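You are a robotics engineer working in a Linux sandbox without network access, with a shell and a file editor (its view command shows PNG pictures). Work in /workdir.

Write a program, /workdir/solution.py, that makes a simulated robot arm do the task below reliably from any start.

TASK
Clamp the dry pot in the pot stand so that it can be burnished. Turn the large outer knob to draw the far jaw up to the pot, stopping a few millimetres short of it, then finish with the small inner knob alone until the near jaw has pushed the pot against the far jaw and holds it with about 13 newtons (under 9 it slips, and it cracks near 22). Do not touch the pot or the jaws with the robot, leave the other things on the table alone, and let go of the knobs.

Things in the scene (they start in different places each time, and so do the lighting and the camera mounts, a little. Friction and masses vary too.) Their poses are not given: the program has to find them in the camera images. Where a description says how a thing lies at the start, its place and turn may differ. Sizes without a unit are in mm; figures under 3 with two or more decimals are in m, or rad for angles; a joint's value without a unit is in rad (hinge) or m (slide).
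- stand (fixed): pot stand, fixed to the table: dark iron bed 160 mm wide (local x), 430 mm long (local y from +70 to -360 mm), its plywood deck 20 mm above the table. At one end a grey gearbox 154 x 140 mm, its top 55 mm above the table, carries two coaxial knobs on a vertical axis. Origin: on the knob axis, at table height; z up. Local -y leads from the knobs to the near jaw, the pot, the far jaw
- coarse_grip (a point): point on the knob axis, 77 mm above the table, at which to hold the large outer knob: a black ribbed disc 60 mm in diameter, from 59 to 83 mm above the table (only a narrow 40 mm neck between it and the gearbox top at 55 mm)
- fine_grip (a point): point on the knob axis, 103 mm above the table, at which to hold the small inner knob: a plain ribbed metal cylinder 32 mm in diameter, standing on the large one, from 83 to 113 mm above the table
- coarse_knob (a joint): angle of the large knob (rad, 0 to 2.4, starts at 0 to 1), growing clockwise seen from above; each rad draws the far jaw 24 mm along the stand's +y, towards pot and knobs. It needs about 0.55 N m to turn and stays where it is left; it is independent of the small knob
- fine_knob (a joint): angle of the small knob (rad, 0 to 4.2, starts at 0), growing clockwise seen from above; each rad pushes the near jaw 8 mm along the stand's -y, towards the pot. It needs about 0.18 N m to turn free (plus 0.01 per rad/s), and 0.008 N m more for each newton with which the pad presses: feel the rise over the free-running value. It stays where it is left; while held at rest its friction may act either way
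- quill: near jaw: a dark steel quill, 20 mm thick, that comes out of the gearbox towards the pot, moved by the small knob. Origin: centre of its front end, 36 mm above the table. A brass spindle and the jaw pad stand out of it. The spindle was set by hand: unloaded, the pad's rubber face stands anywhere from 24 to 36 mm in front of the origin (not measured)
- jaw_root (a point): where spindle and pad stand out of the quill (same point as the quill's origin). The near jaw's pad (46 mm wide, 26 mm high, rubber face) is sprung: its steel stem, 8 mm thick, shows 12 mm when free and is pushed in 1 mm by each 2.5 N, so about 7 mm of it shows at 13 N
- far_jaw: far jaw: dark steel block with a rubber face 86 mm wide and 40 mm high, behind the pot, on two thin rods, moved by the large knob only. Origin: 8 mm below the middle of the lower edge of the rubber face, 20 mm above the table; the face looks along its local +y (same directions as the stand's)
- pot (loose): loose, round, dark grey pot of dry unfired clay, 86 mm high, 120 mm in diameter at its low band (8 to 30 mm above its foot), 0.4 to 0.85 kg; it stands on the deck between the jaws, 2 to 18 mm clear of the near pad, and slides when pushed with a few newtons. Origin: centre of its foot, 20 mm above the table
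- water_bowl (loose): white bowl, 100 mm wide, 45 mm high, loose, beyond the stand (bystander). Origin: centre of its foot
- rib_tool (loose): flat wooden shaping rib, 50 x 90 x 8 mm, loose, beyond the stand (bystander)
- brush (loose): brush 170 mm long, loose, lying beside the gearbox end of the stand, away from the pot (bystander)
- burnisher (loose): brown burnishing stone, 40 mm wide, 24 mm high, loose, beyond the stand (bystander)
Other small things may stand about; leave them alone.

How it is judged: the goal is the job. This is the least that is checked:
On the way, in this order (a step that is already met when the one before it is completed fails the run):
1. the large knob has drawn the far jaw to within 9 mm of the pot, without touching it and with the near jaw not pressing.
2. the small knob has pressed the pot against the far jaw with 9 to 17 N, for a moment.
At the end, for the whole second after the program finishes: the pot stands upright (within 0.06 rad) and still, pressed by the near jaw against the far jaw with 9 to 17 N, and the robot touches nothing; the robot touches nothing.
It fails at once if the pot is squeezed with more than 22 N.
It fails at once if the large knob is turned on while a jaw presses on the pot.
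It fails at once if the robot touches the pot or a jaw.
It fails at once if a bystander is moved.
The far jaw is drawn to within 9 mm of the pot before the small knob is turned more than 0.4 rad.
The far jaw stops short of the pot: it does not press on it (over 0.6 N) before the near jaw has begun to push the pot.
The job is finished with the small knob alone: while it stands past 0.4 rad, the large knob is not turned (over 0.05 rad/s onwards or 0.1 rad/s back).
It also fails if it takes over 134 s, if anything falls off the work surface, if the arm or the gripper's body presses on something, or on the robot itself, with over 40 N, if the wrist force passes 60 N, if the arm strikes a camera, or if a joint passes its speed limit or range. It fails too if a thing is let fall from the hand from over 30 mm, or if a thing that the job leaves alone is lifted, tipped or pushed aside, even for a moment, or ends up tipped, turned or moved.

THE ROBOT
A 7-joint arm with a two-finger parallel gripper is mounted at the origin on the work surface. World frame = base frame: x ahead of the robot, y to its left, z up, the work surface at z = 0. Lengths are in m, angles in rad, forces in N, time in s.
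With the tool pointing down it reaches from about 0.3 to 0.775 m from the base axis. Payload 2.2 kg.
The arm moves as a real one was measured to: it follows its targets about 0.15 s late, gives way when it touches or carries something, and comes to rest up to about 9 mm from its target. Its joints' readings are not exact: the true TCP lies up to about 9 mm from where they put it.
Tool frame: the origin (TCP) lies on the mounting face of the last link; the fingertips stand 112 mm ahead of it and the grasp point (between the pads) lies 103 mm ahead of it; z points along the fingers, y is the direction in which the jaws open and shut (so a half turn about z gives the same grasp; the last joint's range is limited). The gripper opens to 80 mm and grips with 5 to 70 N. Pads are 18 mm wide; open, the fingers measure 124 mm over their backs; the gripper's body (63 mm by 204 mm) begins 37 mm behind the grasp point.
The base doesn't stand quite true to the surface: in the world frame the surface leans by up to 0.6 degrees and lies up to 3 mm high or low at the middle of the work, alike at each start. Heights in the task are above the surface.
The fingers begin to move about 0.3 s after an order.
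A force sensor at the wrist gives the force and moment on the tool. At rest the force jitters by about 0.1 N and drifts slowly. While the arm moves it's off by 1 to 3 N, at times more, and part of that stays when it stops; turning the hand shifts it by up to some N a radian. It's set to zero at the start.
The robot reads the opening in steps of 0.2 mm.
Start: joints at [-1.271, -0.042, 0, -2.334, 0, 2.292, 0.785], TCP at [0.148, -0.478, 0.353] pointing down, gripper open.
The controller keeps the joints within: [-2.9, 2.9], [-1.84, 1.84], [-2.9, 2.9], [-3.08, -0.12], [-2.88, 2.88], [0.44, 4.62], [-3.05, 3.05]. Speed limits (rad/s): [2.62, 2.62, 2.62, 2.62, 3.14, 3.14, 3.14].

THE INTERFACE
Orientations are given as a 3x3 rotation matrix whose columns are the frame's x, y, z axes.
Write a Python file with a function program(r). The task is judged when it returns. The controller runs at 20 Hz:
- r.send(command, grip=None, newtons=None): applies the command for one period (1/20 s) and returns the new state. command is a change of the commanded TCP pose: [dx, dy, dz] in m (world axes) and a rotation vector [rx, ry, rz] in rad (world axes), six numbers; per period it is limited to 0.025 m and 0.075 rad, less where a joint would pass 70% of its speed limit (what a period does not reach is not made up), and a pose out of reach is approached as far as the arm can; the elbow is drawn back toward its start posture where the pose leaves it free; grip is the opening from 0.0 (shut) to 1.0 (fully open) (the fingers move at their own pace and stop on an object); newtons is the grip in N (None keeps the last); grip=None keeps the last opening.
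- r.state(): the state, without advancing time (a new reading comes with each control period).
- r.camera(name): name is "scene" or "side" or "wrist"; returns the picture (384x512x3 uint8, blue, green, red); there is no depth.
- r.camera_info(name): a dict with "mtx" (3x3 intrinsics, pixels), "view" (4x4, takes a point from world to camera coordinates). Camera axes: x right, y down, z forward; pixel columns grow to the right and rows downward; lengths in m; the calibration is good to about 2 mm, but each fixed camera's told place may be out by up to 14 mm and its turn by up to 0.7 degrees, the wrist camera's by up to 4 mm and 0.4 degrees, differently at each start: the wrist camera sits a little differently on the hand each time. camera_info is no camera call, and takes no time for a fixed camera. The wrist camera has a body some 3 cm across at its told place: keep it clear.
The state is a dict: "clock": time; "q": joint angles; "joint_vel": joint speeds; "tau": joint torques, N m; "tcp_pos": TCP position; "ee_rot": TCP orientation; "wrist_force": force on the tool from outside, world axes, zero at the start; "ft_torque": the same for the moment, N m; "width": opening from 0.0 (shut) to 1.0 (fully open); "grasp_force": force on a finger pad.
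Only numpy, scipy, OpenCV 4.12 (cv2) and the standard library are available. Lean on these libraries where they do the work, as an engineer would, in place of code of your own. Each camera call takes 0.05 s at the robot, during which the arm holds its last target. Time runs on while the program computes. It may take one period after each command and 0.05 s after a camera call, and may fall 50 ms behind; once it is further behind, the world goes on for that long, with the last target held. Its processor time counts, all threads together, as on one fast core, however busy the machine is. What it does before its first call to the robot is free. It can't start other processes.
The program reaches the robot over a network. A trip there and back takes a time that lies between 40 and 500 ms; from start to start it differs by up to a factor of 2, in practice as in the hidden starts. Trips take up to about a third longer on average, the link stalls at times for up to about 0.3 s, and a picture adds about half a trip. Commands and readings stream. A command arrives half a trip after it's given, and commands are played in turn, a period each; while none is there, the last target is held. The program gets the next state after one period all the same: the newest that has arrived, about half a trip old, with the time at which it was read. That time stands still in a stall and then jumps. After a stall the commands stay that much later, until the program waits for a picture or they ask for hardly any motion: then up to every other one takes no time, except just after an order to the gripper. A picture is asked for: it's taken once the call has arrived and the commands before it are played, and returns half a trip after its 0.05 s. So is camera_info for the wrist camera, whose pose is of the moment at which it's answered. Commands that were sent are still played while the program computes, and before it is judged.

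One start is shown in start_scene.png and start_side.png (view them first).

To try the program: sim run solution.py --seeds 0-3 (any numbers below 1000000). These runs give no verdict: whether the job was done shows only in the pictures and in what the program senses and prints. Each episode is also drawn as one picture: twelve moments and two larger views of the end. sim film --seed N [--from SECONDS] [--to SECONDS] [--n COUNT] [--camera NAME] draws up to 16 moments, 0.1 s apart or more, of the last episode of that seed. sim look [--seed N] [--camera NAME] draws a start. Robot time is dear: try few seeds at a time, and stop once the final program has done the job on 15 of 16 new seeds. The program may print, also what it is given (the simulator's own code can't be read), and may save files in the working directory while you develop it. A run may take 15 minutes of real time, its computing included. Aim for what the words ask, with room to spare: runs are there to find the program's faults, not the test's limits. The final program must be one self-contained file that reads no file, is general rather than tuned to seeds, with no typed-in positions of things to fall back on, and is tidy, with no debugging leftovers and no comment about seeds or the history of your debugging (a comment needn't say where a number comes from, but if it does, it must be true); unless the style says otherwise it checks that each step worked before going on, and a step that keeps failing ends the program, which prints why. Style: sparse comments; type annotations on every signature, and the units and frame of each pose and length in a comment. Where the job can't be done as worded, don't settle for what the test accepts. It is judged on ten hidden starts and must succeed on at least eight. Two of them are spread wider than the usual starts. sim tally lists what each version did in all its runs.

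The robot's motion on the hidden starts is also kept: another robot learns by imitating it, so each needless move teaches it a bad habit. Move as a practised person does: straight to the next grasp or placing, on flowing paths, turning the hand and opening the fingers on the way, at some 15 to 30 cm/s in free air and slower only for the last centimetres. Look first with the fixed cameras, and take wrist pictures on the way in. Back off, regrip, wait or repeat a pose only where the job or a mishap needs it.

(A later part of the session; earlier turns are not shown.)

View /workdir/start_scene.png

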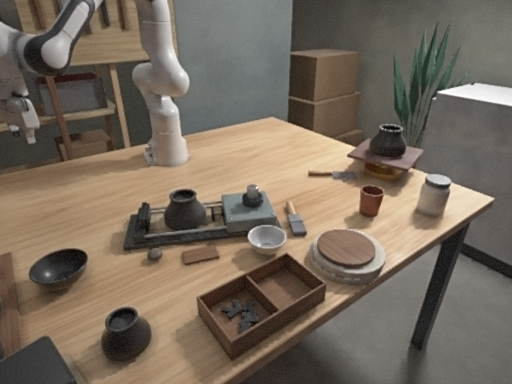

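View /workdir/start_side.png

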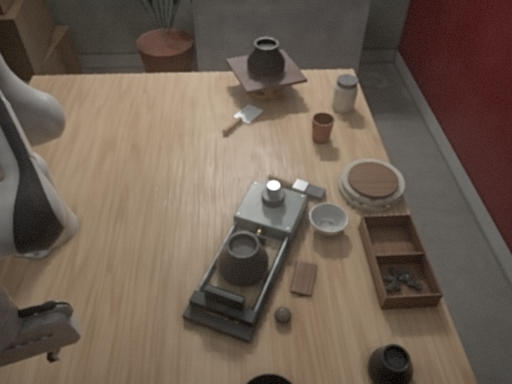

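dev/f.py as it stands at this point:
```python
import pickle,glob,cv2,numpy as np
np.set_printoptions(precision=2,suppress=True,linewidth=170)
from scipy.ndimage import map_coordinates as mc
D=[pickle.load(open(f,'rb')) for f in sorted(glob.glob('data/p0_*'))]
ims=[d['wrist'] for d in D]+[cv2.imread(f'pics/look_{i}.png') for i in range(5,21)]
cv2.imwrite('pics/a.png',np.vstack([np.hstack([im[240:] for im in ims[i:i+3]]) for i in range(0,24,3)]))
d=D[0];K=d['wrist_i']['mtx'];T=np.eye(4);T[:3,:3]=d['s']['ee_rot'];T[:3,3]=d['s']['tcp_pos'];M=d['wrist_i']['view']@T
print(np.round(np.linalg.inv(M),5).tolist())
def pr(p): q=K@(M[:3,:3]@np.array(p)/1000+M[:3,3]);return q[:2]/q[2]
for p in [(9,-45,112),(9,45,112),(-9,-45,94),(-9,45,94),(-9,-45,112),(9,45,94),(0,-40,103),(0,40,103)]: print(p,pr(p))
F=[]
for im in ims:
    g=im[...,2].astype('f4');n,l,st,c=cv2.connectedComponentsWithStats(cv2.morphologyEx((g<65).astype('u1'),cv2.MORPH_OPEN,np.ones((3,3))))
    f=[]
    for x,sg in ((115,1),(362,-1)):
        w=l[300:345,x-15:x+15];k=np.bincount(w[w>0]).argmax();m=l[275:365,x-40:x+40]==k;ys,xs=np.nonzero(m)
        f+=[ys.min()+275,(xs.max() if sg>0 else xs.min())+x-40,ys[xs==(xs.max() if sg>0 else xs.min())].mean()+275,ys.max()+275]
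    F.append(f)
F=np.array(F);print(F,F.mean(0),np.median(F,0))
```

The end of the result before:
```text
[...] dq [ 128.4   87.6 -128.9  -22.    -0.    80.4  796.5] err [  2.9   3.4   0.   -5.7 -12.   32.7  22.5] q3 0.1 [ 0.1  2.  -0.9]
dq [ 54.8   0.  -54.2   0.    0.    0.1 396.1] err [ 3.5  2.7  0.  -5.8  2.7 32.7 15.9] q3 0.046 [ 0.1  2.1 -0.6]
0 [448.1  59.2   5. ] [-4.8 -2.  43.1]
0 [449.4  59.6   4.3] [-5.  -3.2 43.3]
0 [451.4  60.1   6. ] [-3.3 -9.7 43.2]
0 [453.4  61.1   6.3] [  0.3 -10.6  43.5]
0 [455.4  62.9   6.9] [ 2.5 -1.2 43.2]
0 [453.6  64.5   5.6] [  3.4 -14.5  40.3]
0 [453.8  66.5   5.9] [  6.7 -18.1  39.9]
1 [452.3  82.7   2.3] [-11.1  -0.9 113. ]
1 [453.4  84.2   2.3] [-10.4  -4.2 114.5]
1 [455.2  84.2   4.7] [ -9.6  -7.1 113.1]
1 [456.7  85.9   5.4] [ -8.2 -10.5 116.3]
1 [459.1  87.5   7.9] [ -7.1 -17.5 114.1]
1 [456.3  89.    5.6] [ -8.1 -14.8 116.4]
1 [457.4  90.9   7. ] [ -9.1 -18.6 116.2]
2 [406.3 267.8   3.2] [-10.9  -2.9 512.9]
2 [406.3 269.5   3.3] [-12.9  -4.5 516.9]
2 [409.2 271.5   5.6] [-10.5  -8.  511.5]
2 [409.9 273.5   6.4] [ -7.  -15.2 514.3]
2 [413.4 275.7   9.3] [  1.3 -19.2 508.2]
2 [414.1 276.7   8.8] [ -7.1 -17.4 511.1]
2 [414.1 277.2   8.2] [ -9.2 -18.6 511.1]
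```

```bash
cd /workdir; cat > dev/vision.py <<'E'
"""Clamp the pot in the pot stand: far jaw by the large knob, then pressure by the small one.

Lengths are in m, angles in rad, forces in N and times in s, unless a comment says mm or px.
Frames: world (robot base), tool (TCP), camera, and stand (origin on the knob axis at table
height, z up, -y towards the pot). A pose "a in b" is a 4x4 matrix taking a's points to b's.
"""
from dataclasses import dataclass, replace
from typing import Any, Callable

import cv2
import numpy as np
from scipy.ndimage import gaussian_filter1d, map_coordinates
from scipy.optimize import least_squares
from scipy.spatial.transform import Rotation

Array = np.ndarray
MM = 0.001


class Failure(Exception):
    """A step that could not be done."""


def pose(place: Array, rotvec: Array) -> Array:
    """Pose from a place (m) and a rotation vector (rad), both in the parent frame."""
    out = np.eye(4)
    out[:3, :3] = cv2.Rodrigues(np.asarray(rotvec, float))[0]
    out[:3, 3] = place
    return out


def heading(frame: Array) -> float:
    """Direction (rad) of a frame's x axis about its parent's z axis."""
    return float(np.arctan2(frame[1, 0], frame[0, 0]))


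def box(half_x: float, y: tuple[float, float], z: tuple[float, float]) -> Array:
    """Corners (m) of a box that is symmetric in x, from sizes in mm."""
    return MM * np.array([(a, b, c) for a in (-half_x, half_x) for b in y for c in z])


def ring(radius: float, *heights: float) -> Array:
    """Points (m) on circles about the z axis, from sizes in mm."""
    turn = np.linspace(0, 2 * np.pi, 48, endpoint=False)
    return MM * np.array([(radius * np.cos(a), radius * np.sin(a), z) for z in heights for a in turn])


def along_y(points: Array, x: float, z: float) -> Array:
    """Lay a shape about the z axis along y, with its axis at x, z (mm)."""
    return points[:, [0, 2, 1]] + MM * np.array([x, 0, z])


# The stand as convex solids (m, stand frame). A layout (m, stand frame) shifts the moving ones:
# [x and y of the pot's centre, y of the far jaw's face, y of the near pad's face].
FIXED, POT, JAW, PAD = range(4)
POT_X, POT_Y, JAW_Y, PAD_Y = range(4)
SHIFT = np.zeros((4, 3, 4))
SHIFT[POT, 0, POT_X] = SHIFT[POT, 1, POT_Y] = SHIFT[JAW, 1, JAW_Y] = SHIFT[PAD, 1, PAD_Y] = 1
MID_LAYOUT = MM * np.array([0, -193, -286, -123])  # middle of each range that is searched
BED = np.vstack([box(80, (70, -360), (0, 12)), box(79, (69, -359), (13, 13.5))])
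DECK = box(60, (-90, -335), (20, 20))[::2]
SOLIDS = [
    (FIXED, np.vstack([box(77, (54, -84), (13, 52.5)), box(76, (55, -85), (13, 52.5)),
                       box(75, (53, -83), (13, 55))])),
    (FIXED, ring(30, 59, 83)),
    (FIXED, ring(16, 83, 113)),
    (FIXED, along_y(ring(5, -85, -260), 71, 29)),
    (FIXED, along_y(ring(5, -85, -260), -71, 29)),
    (FIXED, along_y(ring(14, -85, -89), 0, 36)),
    (POT, np.vstack([ring(60, 28, 50), ring(34, 92)])),
    (POT, ring(38.5, 100, 105)),
    (JAW, box(43, (0, -6), (28, 68))),
    (JAW, box(44, (-6, -20), (28, 68))),
    (JAW, box(76, (-7, -36), (21, 35))),
    (PAD, box(23, (0, 7), (23, 49))),
]
POT_RADIUS = 60 * MM


@dataclass
class View:
    """A picture and where the stand lies in it."""
    warmth: Array  # red minus blue: high on wood and brass, low on iron and clay
    mtx: Array  # intrinsics, px
    stand: Array  # stand in camera
    blind: tuple[tuple[int, int, int, int], ...] = ()  # rectangles hidden by the fingers, px


@dataclass
class Outline:
    """Points of the model that are seen against wood."""
    points: Array  # m, stand frame, before the layout's shift
    parts: Array
    normals: Array  # in the picture, towards the wood

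    def placed(self, layout: Array) -> Array:
        return self.points + SHIFT[self.parts] @ layout

    def only(self, keep: Array) -> "Outline":
        return Outline(self.points[keep], self.parts[keep], self.normals[keep])


def warmth(picture: Array) -> Array:
    return picture[..., 2].astype(np.float32) - picture[..., 0]


def project(mtx: Array, frame: Array, points: Array) -> Array:
    """Pixels of points (m) given in a frame whose pose in the camera is `frame`."""
    rays = (points @ frame[:3, :3].T + frame[:3, 3]) @ mtx.T
    return rays[..., :2] / rays[..., 2:]


def sample(image: Array, pixels: Array) -> Array:
    return map_coordinates(image, [pixels[..., 1], pixels[..., 0]], order=1, mode="nearest")


def paint(shape: tuple[int, int], to_pixels: Callable[[Array], Array], layout: Array) -> Array:
    """Mask of the model: 1 on iron and clay, 0 on wood."""
    mask = np.zeros(shape, np.uint8)
    shapes = [(BED, 1), (DECK, 0)] + [(solid + SHIFT[part] @ layout, 1) for part, solid in SOLIDS]
    for points, value in shapes:
        hull = cv2.convexHull(np.round(16 * to_pixels(points)).astype(np.int32))
        cv2.fillConvexPoly(mask, hull, value, shift=4)
    return mask


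def outline(view: View, layout: Array, clear: float = 3.0) -> Outline:
    """The model's edges that have `clear` px of wood beside them."""
    points, parts, normals = [], [], []
    for part, solid in [(FIXED, DECK), (FIXED, BED)] + SOLIDS:
        pixels = project(view.mtx, view.stand, solid + SHIFT[part] @ layout)
        hull = cv2.convexHull(pixels.astype(np.float32), returnPoints=False).ravel()
        loop = np.append(hull, hull[0])
        sides = np.diff(pixels[loop], axis=0)
        lengths = np.linalg.norm(sides, axis=1)
        ends = np.append(0, np.cumsum(lengths))
        at = np.arange(1.5, ends[-1], 3.0)
        side = np.searchsorted(ends, at) - 1
        points.append(np.column_stack([np.interp(at, ends, c) for c in solid[loop].T]))
        parts.append(np.full(len(at), part))
        normals.append(sides[side, ::-1] / lengths[side, None] * ([-1, 1] if solid is DECK else [1, -1]))
    edges = Outline(np.vstack(points), np.concatenate(parts), np.vstack(normals))
    zoom = 3
    rows, cols = view.warmth.shape
    mask = paint((zoom * rows, zoom * cols), lambda p: zoom * project(view.mtx, view.stand, p), layout)
    for x, y, w, h in view.blind:
        mask[zoom * y:zoom * (y + h), zoom * x:zoom * (x + w)] = 2
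    pixels = project(view.mtx, view.stand, edges.placed(layout))
    keep = np.all((pixels > 4) & (pixels < [cols - 5, rows - 5]), axis=1)
    for offset, value in ((-1.5, 1), (0.8, 0), (clear, 0)):
        at = np.round(zoom * (pixels + offset * edges.normals)).astype(int)
        keep &= mask[at[:, 1].clip(0, zoom * rows - 1), at[:, 0].clip(0, zoom * cols - 1)] == value
    return edges.only(keep)


def find_steps(image: Array, pixels: Array, normals: Array, reach: float) -> tuple[Array, Array]:
    """Where (px) the image rises most along each normal within `reach` px, and by how much per px."""
    offsets = np.arange(-reach - 2, reach + 2.01, 0.25)
    lines = pixels[:, None] + offsets[:, None] * normals[:, None]
    across = normals[:, None, ::-1] * [1, -1]
    profile = np.mean([sample(image, lines + k * across) for k in (-1, 0, 1)], axis=0)
    slope = 4 * gaussian_filter1d(profile, 3.0, axis=1, order=1, mode="nearest")
    best = (slope * np.exp(-0.3 * (offsets / reach) ** 2))[:, 8:-8].argmax(axis=1) + 8
    peak = slope[np.arange(len(best)), best]
    weight = np.clip(slope - 0.6 * peak[:, None], 0, None) * (abs(offsets - offsets[best, None]) <= 2)
    found = weight @ offsets / (weight.sum(axis=1) + 1e-9)
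    return pixels + found[:, None] * normals, peak


def match_stand(views: list[View], yaws: Array, reach: float, cell: float) -> Array:
    """Best shift (up to `reach`, m) and turn of the stand, as a pose in its present frame."""
    level = 25 * MM
    half, margin = round(0.27 / cell), round(reach / cell)
    centre = np.array([0, -0.145])  # middle of the bed, m, stand frame
    axis = cell * np.arange(-half - margin, half + margin + 1)
    grid = np.stack([*np.meshgrid(axis + centre[0], axis + centre[1]), np.full((len(axis),) * 2, level)], -1)
    maps = []
    for view in views:
        wood = np.percentile(view.warmth, 75)
        grey = np.clip(1.3 - view.warmth / (0.55 * wood), 0, 1).astype(np.float32) - 0.3
        for x, y, w, h in view.blind:
            grey[y:y + h, x:x + w] = 0
        pixels = project(view.mtx, view.stand, grid).astype(np.float32)
        maps.append(cv2.remap(grey, pixels, None, cv2.INTER_LINEAR))
    best_score, best = -np.inf, np.eye(4)
    for yaw in yaws:
        turned = pose(np.append(centre, 0), [0, 0, yaw]) @ pose(-np.append(centre, 0), np.zeros(3))
        score = 0
        for view, grey in zip(views, maps):
            eye = np.linalg.inv(view.stand)[:3, 3]

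            def to_cells(points: Array) -> Array:
                rays = points @ turned[:3, :3].T + turned[:3, 3] - eye
                return (eye[:2] + rays[:, :2] * (level - eye[2]) / rays[:, 2:] - centre) / cell + half

            mask = paint((2 * half + 1,) * 2, to_cells, MID_LAYOUT).astype(np.float32)
            score = score + cv2.matchTemplate(grey, mask - cv2.GaussianBlur(mask, (0, 0), 4), cv2.TM_CCORR)
        _, top, _, at = cv2.minMaxLoc(score)
        if top > best_score:
            best_score, best = top, pose(np.append(cell * (np.array(at) - margin), 0), np.zeros(3)) @ turned
    return best


def fit_stand(view: View, layout: Array, reaches: tuple[float, ...], parts: tuple[int, ...]) -> tuple[View, Array, float]:
    """Fit the stand's pose and the given parts to the edges; also returns the share that agrees."""
    start, first_layout = view.stand, layout
    spread = np.array([20 * MM] * 3 + [0.012, 0.012, 0.1] + [10 * MM] * 4)
    change = np.zeros(10)

    def apply(x: Array) -> tuple[Array, Array]:
        x = x * spread
        return start @ pose(x[:3], x[3:6]), first_layout + x[6:]

    for reach in reaches:
        edges = outline(view, layout)
        edges = edges.only(np.isin(edges.parts, parts))
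        found, rise = find_steps(view.warmth, project(view.mtx, view.stand, edges.placed(layout)), edges.normals, reach)
        weight = np.clip(rise / np.percentile(rise, 60), 0, 1)

        def misses(x: Array) -> Array:
            stand, shifted = apply(x)
            return np.sum((project(view.mtx, stand, edges.placed(shifted)) - found) * edges.normals, axis=1)

        def loss(x: Array) -> Array:
            return np.append(weight * scale * np.arcsinh(misses(x) / scale), x)

        scale = reach / 5
        change = least_squares(loss, change, loss="cauchy", f_scale=1.5 * scale, max_nfev=8).x
        stand, layout = apply(change)
        view = replace(view, stand=stand)
    return view, layout, float(np.mean((abs(misses(change)) < 1) & (weight > 0.3)))


def slide(view: View, layout: Array, part: int, index: int, reach: float) -> Array:
    """Layout with one entry moved (up to `reach`, m) to where the part's edges are strongest."""
    smooth = cv2.GaussianBlur(view.warmth, (0, 0), 1.0)
    wood = np.percentile(smooth, 75)
    smooth = np.sqrt(np.clip(smooth / wood, 0.05, 1))
    edges = outline(view, layout)
    edges = edges.only(edges.parts == part)
    tries = layout + np.arange(-reach, reach, MM / 2)[:, None] * np.eye(4)[index]
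    pixels = project(view.mtx, view.stand, np.array([edges.placed(t) for t in tries]))
    rise = sample(smooth, pixels + 1.5 * edges.normals) - sample(smooth, pixels - 1.5 * edges.normals)
    return tries[rise.sum(axis=1).argmax()]
E
cat > dev/t1.py <<'E'
import sys,pickle,glob,time; sys.path.insert(0,'dev')
from vision import *
np.set_printoptions(precision=1,suppress=True,linewidth=190)
BL=((0,268,160,116),(315,268,197,116))
def draw(im,v,lay,s=2):
    o=cv2.resize((255*(im/255.)**.75).astype('u1'),None,fx=s,fy=s,interpolation=cv2.INTER_CUBIC);e=outline(v,lay)
    for p,k in zip(project(v.mtx,v.stand,e.placed(lay)),e.parts): cv2.circle(o,tuple(np.round((p+.5)*s-.5).astype(int)),1,[(0,0,255),(0,255,0),(255,0,0),(255,0,255)][k],-1)
    return o
def locate(pics):
    W=pose([.5,.15,0],[0,0,0])
    for yaws,reach,cell in ((np.radians(np.arange(0,360,8)),.35,.008),(np.radians(np.arange(-8,8.1,1.5)),.04,.004)):
        W=W@match_stand([View(warmth(im),i['mtx'],i['view']@W) for im,i in pics],yaws,reach,cell)
    return W
if __name__=='__main__':
  D=[pickle.load(open(f,'rb')) for f in sorted(glob.glob('data/p1_*'))]
  out=[]
  for d in D:
    t=time.time();W=locate([(p['im'],p['info']) for p in d['pics'][:2]]);print('coarse',W[:3,3]*1e3,heading(W)*1e3,time.time()-t)
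    for j in range(2,9):
        p=d['pics'][j];t=time.time()
        v=View(warmth(p['im']),p['info']['mtx'],p['info']['view']@W,BL)
        v.stand=v.stand@match_stand([v],np.radians(np.arange(-5,5.1,1)),.04,.002);t1=time.time()-t
        v,lay,ok=fit_stand(v,MID_LAYOUT,(8,4),(FIXED,))
        lay=slide(v,lay,POT,POT_Y,.025);lay=slide(v,lay,POT,POT_X,.012);lay=slide(v,lay,POT,POT_Y,.005)
        l2=lay.copy();l2[JAW_Y]=lay[POT_Y]-.095;lay=slide(v,l2,JAW,JAW_Y,.032)
        l2=lay.copy();l2[PAD_Y]=lay[POT_Y]+.07;lay=slide(v,l2,PAD,PAD_Y,.011)
        v,lay,ok=fit_stand(v,lay,(3,2),(0,1,2,3))
        S=np.linalg.inv(p['info']['view'])@v.stand
        print(j,np.linalg.inv(v.stand)[:3,3]*1e3,S[:3,3]*1e3,Rotation.from_matrix(S[:3,:3]).as_euler('xyz')*1e3,lay*1e3,'gap %.1f'%((lay[1]-lay[2])*1e3-60),round(ok,2),round(t1,2),round(time.time()-t,2))
        out.append(draw(p['im'],v,lay))
  cv2.imwrite('pics/a.png',np.vstack([np.hstack([out[1],out[7]]),np.hstack([out[17],out[12]])]))
E
OMP_NUM_THREADS=1 python3 dev/t1.py
```

View /workdir/pics/a.png

```text
coarse [449.5  74.    0. ] 17.453292519943297 0.09072613716125488
2 [  78.8 -245.1  334.5] [448.1  59.1   4.1] [-6.5 -4.9 42.2] [   1.6 -191.5 -286.7 -124.7] gap 35.2 0.79 0.03 0.1
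3 [  80.7 -227.   248.8] [449.3  59.6   2.6] [-12.6  -7.1  44. ] [   2.3 -192.8 -286.8 -124.9] gap 34.0 0.78 0.03 0.1
4 [  79.6 -126.4  331.8] [451.6  60.1   6.1] [ -6.  -10.4  42.8] [   2.3 -193.  -284.6 -125. ] gap 31.6 0.79 0.03 0.1
5 [ 75.5 -83.7 248.6] [453.   61.3   6.3] [ 7.7 -8.  45.2] [   1.9 -193.7 -288.4 -125.9] gap 34.7 0.84 0.03 0.1
6 [ 75.6  27.3 268.1] [455.2  62.    7. ] [ 12.9 -13.8  45.2] [   2.3 -194.3 -322.  -125.4] gap 67.7 0.94 0.03 0.09
7 [ 41.5 -34.5 221.6] [454.2  63.6   6.8] [  2.2 -13.7  43.7] [   2.9 -193.4 -323.  -125.6] gap 69.6 0.8 0.03 0.09
8 [ 13.2 -51.  222.7] [454.4  65.4   6.8] [  2.8 -19.9  41.9] [ -12. -223. -350. -164.] gap 67.0 0.87 0.03 0.09
coarse [469.3 106.4   0. ] 104.71975511965975 0.0831902027130127
2 [  95.8 -239.7  338.1] [451.6  82.9   0.7] [-12.2   9.9 112.1] [  -0.2 -192.6 -281.5 -126.3] gap 28.8 0.82 0.03 0.1
3 [ 103.4 -234.7  248.4] [450.9  86.   -8.5] [-59.8 -10.3 119.2] [   0.8 -198.6 -283.5 -129. ] gap 24.9 0.67 0.03 0.1
4 [ 103.4 -123.6  332.5] [454.5  84.2   3.4] [-18.7  -8.7 113.6] [   1.9 -194.2 -280.2 -126.9] gap 25.9 0.76 0.03 0.1
5 [ 95.  -78.7 252.8] [455.   86.8   3.7] [  4.4  16.9 115.4] [   0.  -195.9 -324.  -128. ] gap 68.1 0.79 0.03 0.09
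6 [ 99.   31.6 270.1] [457.3  86.5   5.8] [  2.1   0.1 114.7] [   0.3 -195.4 -323.5 -127.4] gap 68.1 0.93 0.03 0.08
7 [ 67.9 -30.4 221.9] [456.5  89.7   6.2] [ -5.9 -15.4 115. ] [   5.3 -177.  -305.  -115.2] gap 68.0 0.82 0.03 0.09
8 [ 37.8 -46.2 223.2] [456.7  91.6   6.3] [ -4.6 -14.4 113.4] [ -12. -223. -350. -164.] gap 67.0 0.83 0.03 0.09
coarse [412.3 275.2   0. ] 497.41883681838397 0.0864415168762207
2 [  76.5 -322.1  333.1] [406.9 268.3   3.2] [-13.9   3.  511.8] [  -2.  -194.7 -290.3 -129.5] gap 35.6 0.83 0.03 0.1
3 [  81.8 -304.2  244.5] [406.9 270.4   4.1] [-16.8 -10.7 515.2] [  -1.5 -195.2 -290.8 -131. ] gap 35.6 0.69 0.03 0.1
4 [  82.5 -204.9  330.2] [409.2 271.5   5.5] [-14.5  -3.5 513.3] [  -1.6 -194.  -312.8 -129.4] gap 58.8 0.76 0.03 0.1
5 [  81.7 -167.3  246.6] [409.6 273.7   4. ] [-21.1  -2.9 516.7] [  -2.3 -195.7 -289.  -129.8] gap 33.2 0.72 0.03 0.1
6 [ 89.4 -52.5 268.3] [411.6 275.3   7.2] [ -0.5  -9.3 517.4] [  -1.9 -195.9 -323.5 -129.2] gap 67.6 0.75 0.03 0.09
7 [  47.7 -108.7  220.8] [412.9 277.    7.7] [ -0.8 -10.  516.1] [  -2.  -195.7 -324.  -129.9] gap 68.3 0.8 0.03 0.1
8 [  18.3 -120.8  223.1] [413.4 277.9   7.5] [  7.3 -15.3 513.9] [  -1.8 -195.7 -323.  -129.7] gap 67.3 0.77 0.03 0.1
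```

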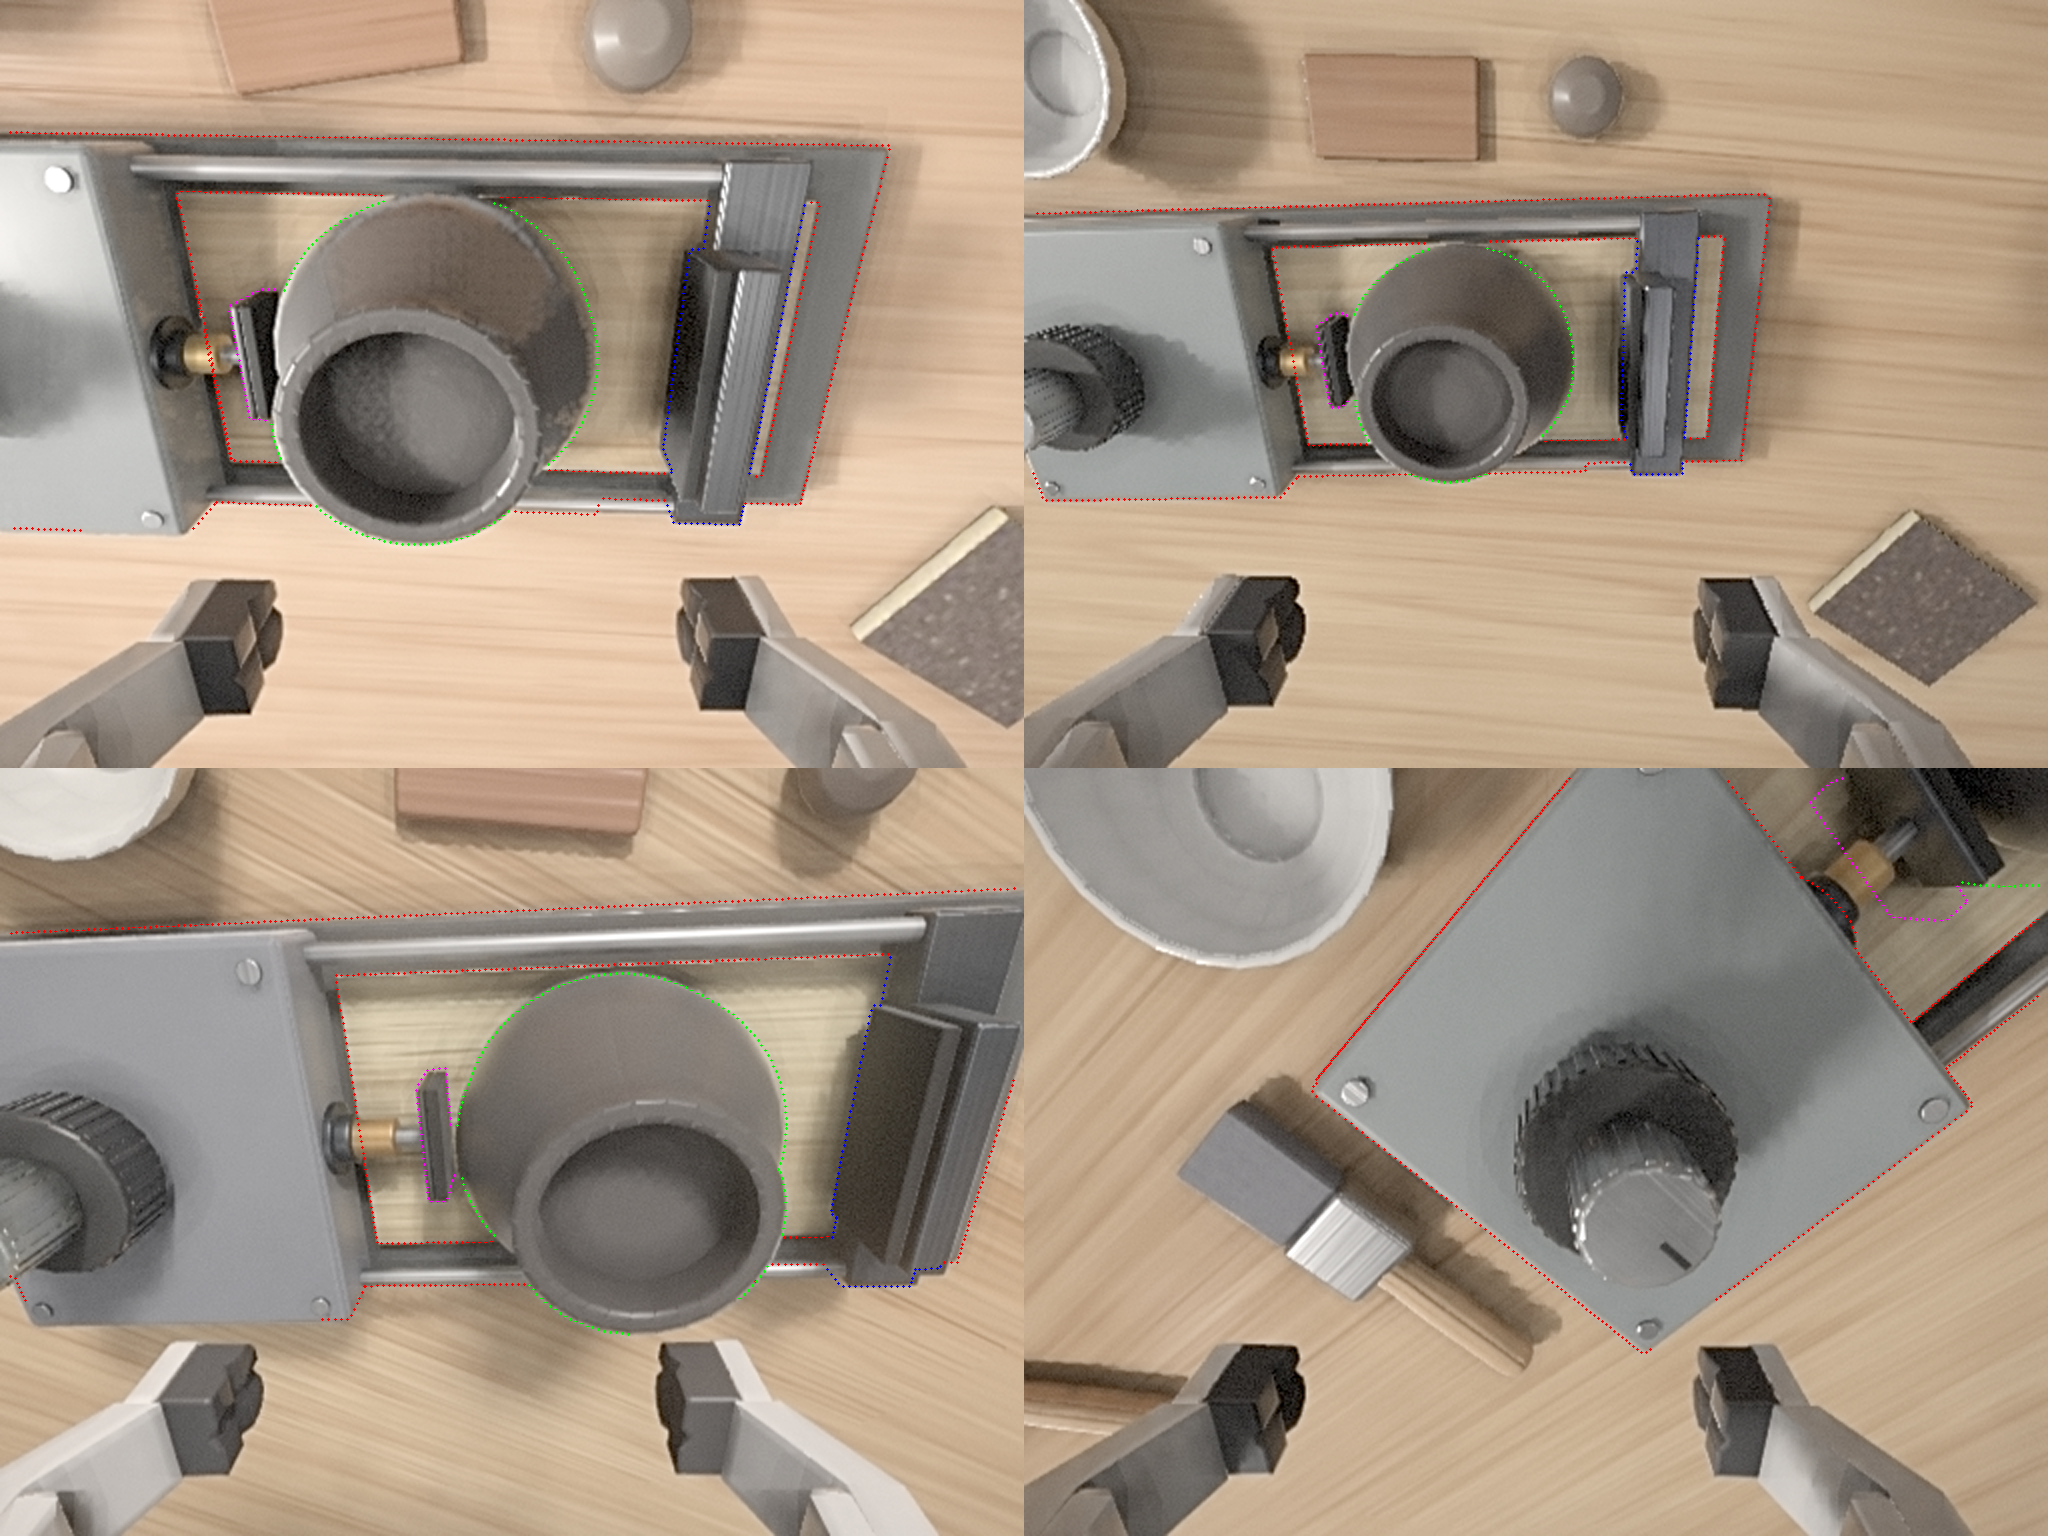

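```bash
cd /workdir; cat > dev/m.py <<'E'
import pickle,glob,cv2,numpy as np
D=[pickle.load(open(f,'rb')) for f in sorted(glob.glob('data/p1_*'))]
def up(im,s=4): return cv2.resize((255*(im/255.)**0.6).astype('u1'),None,fx=s,fy=s,interpolation=cv2.INTER_CUBIC)
rows=[]
for j,xs in ((3,(300,290,205)),(2,(275,265,195))):
    rows.append(np.hstack([up(d['pics'][j]['im'][70:280,x:x+150]) for d,x in zip(D,xs)]))
cv2.imwrite('pics/a.png',np.vstack(rows))
cv2.imwrite('pics/b.png',np.vstack([np.hstack([up(d['pics'][k]['im'][y:y+110,x:x+120],5) for d,(x,y) in zip(D,xy)]) for k,xy in ((0,((120,160),(135,160),(205,140))),(1,((175,230),(190,215),(200,150))))]))
E
python3 dev/m.py
```

View /workdir/pics/a.png

View /workdir/pics/b.png

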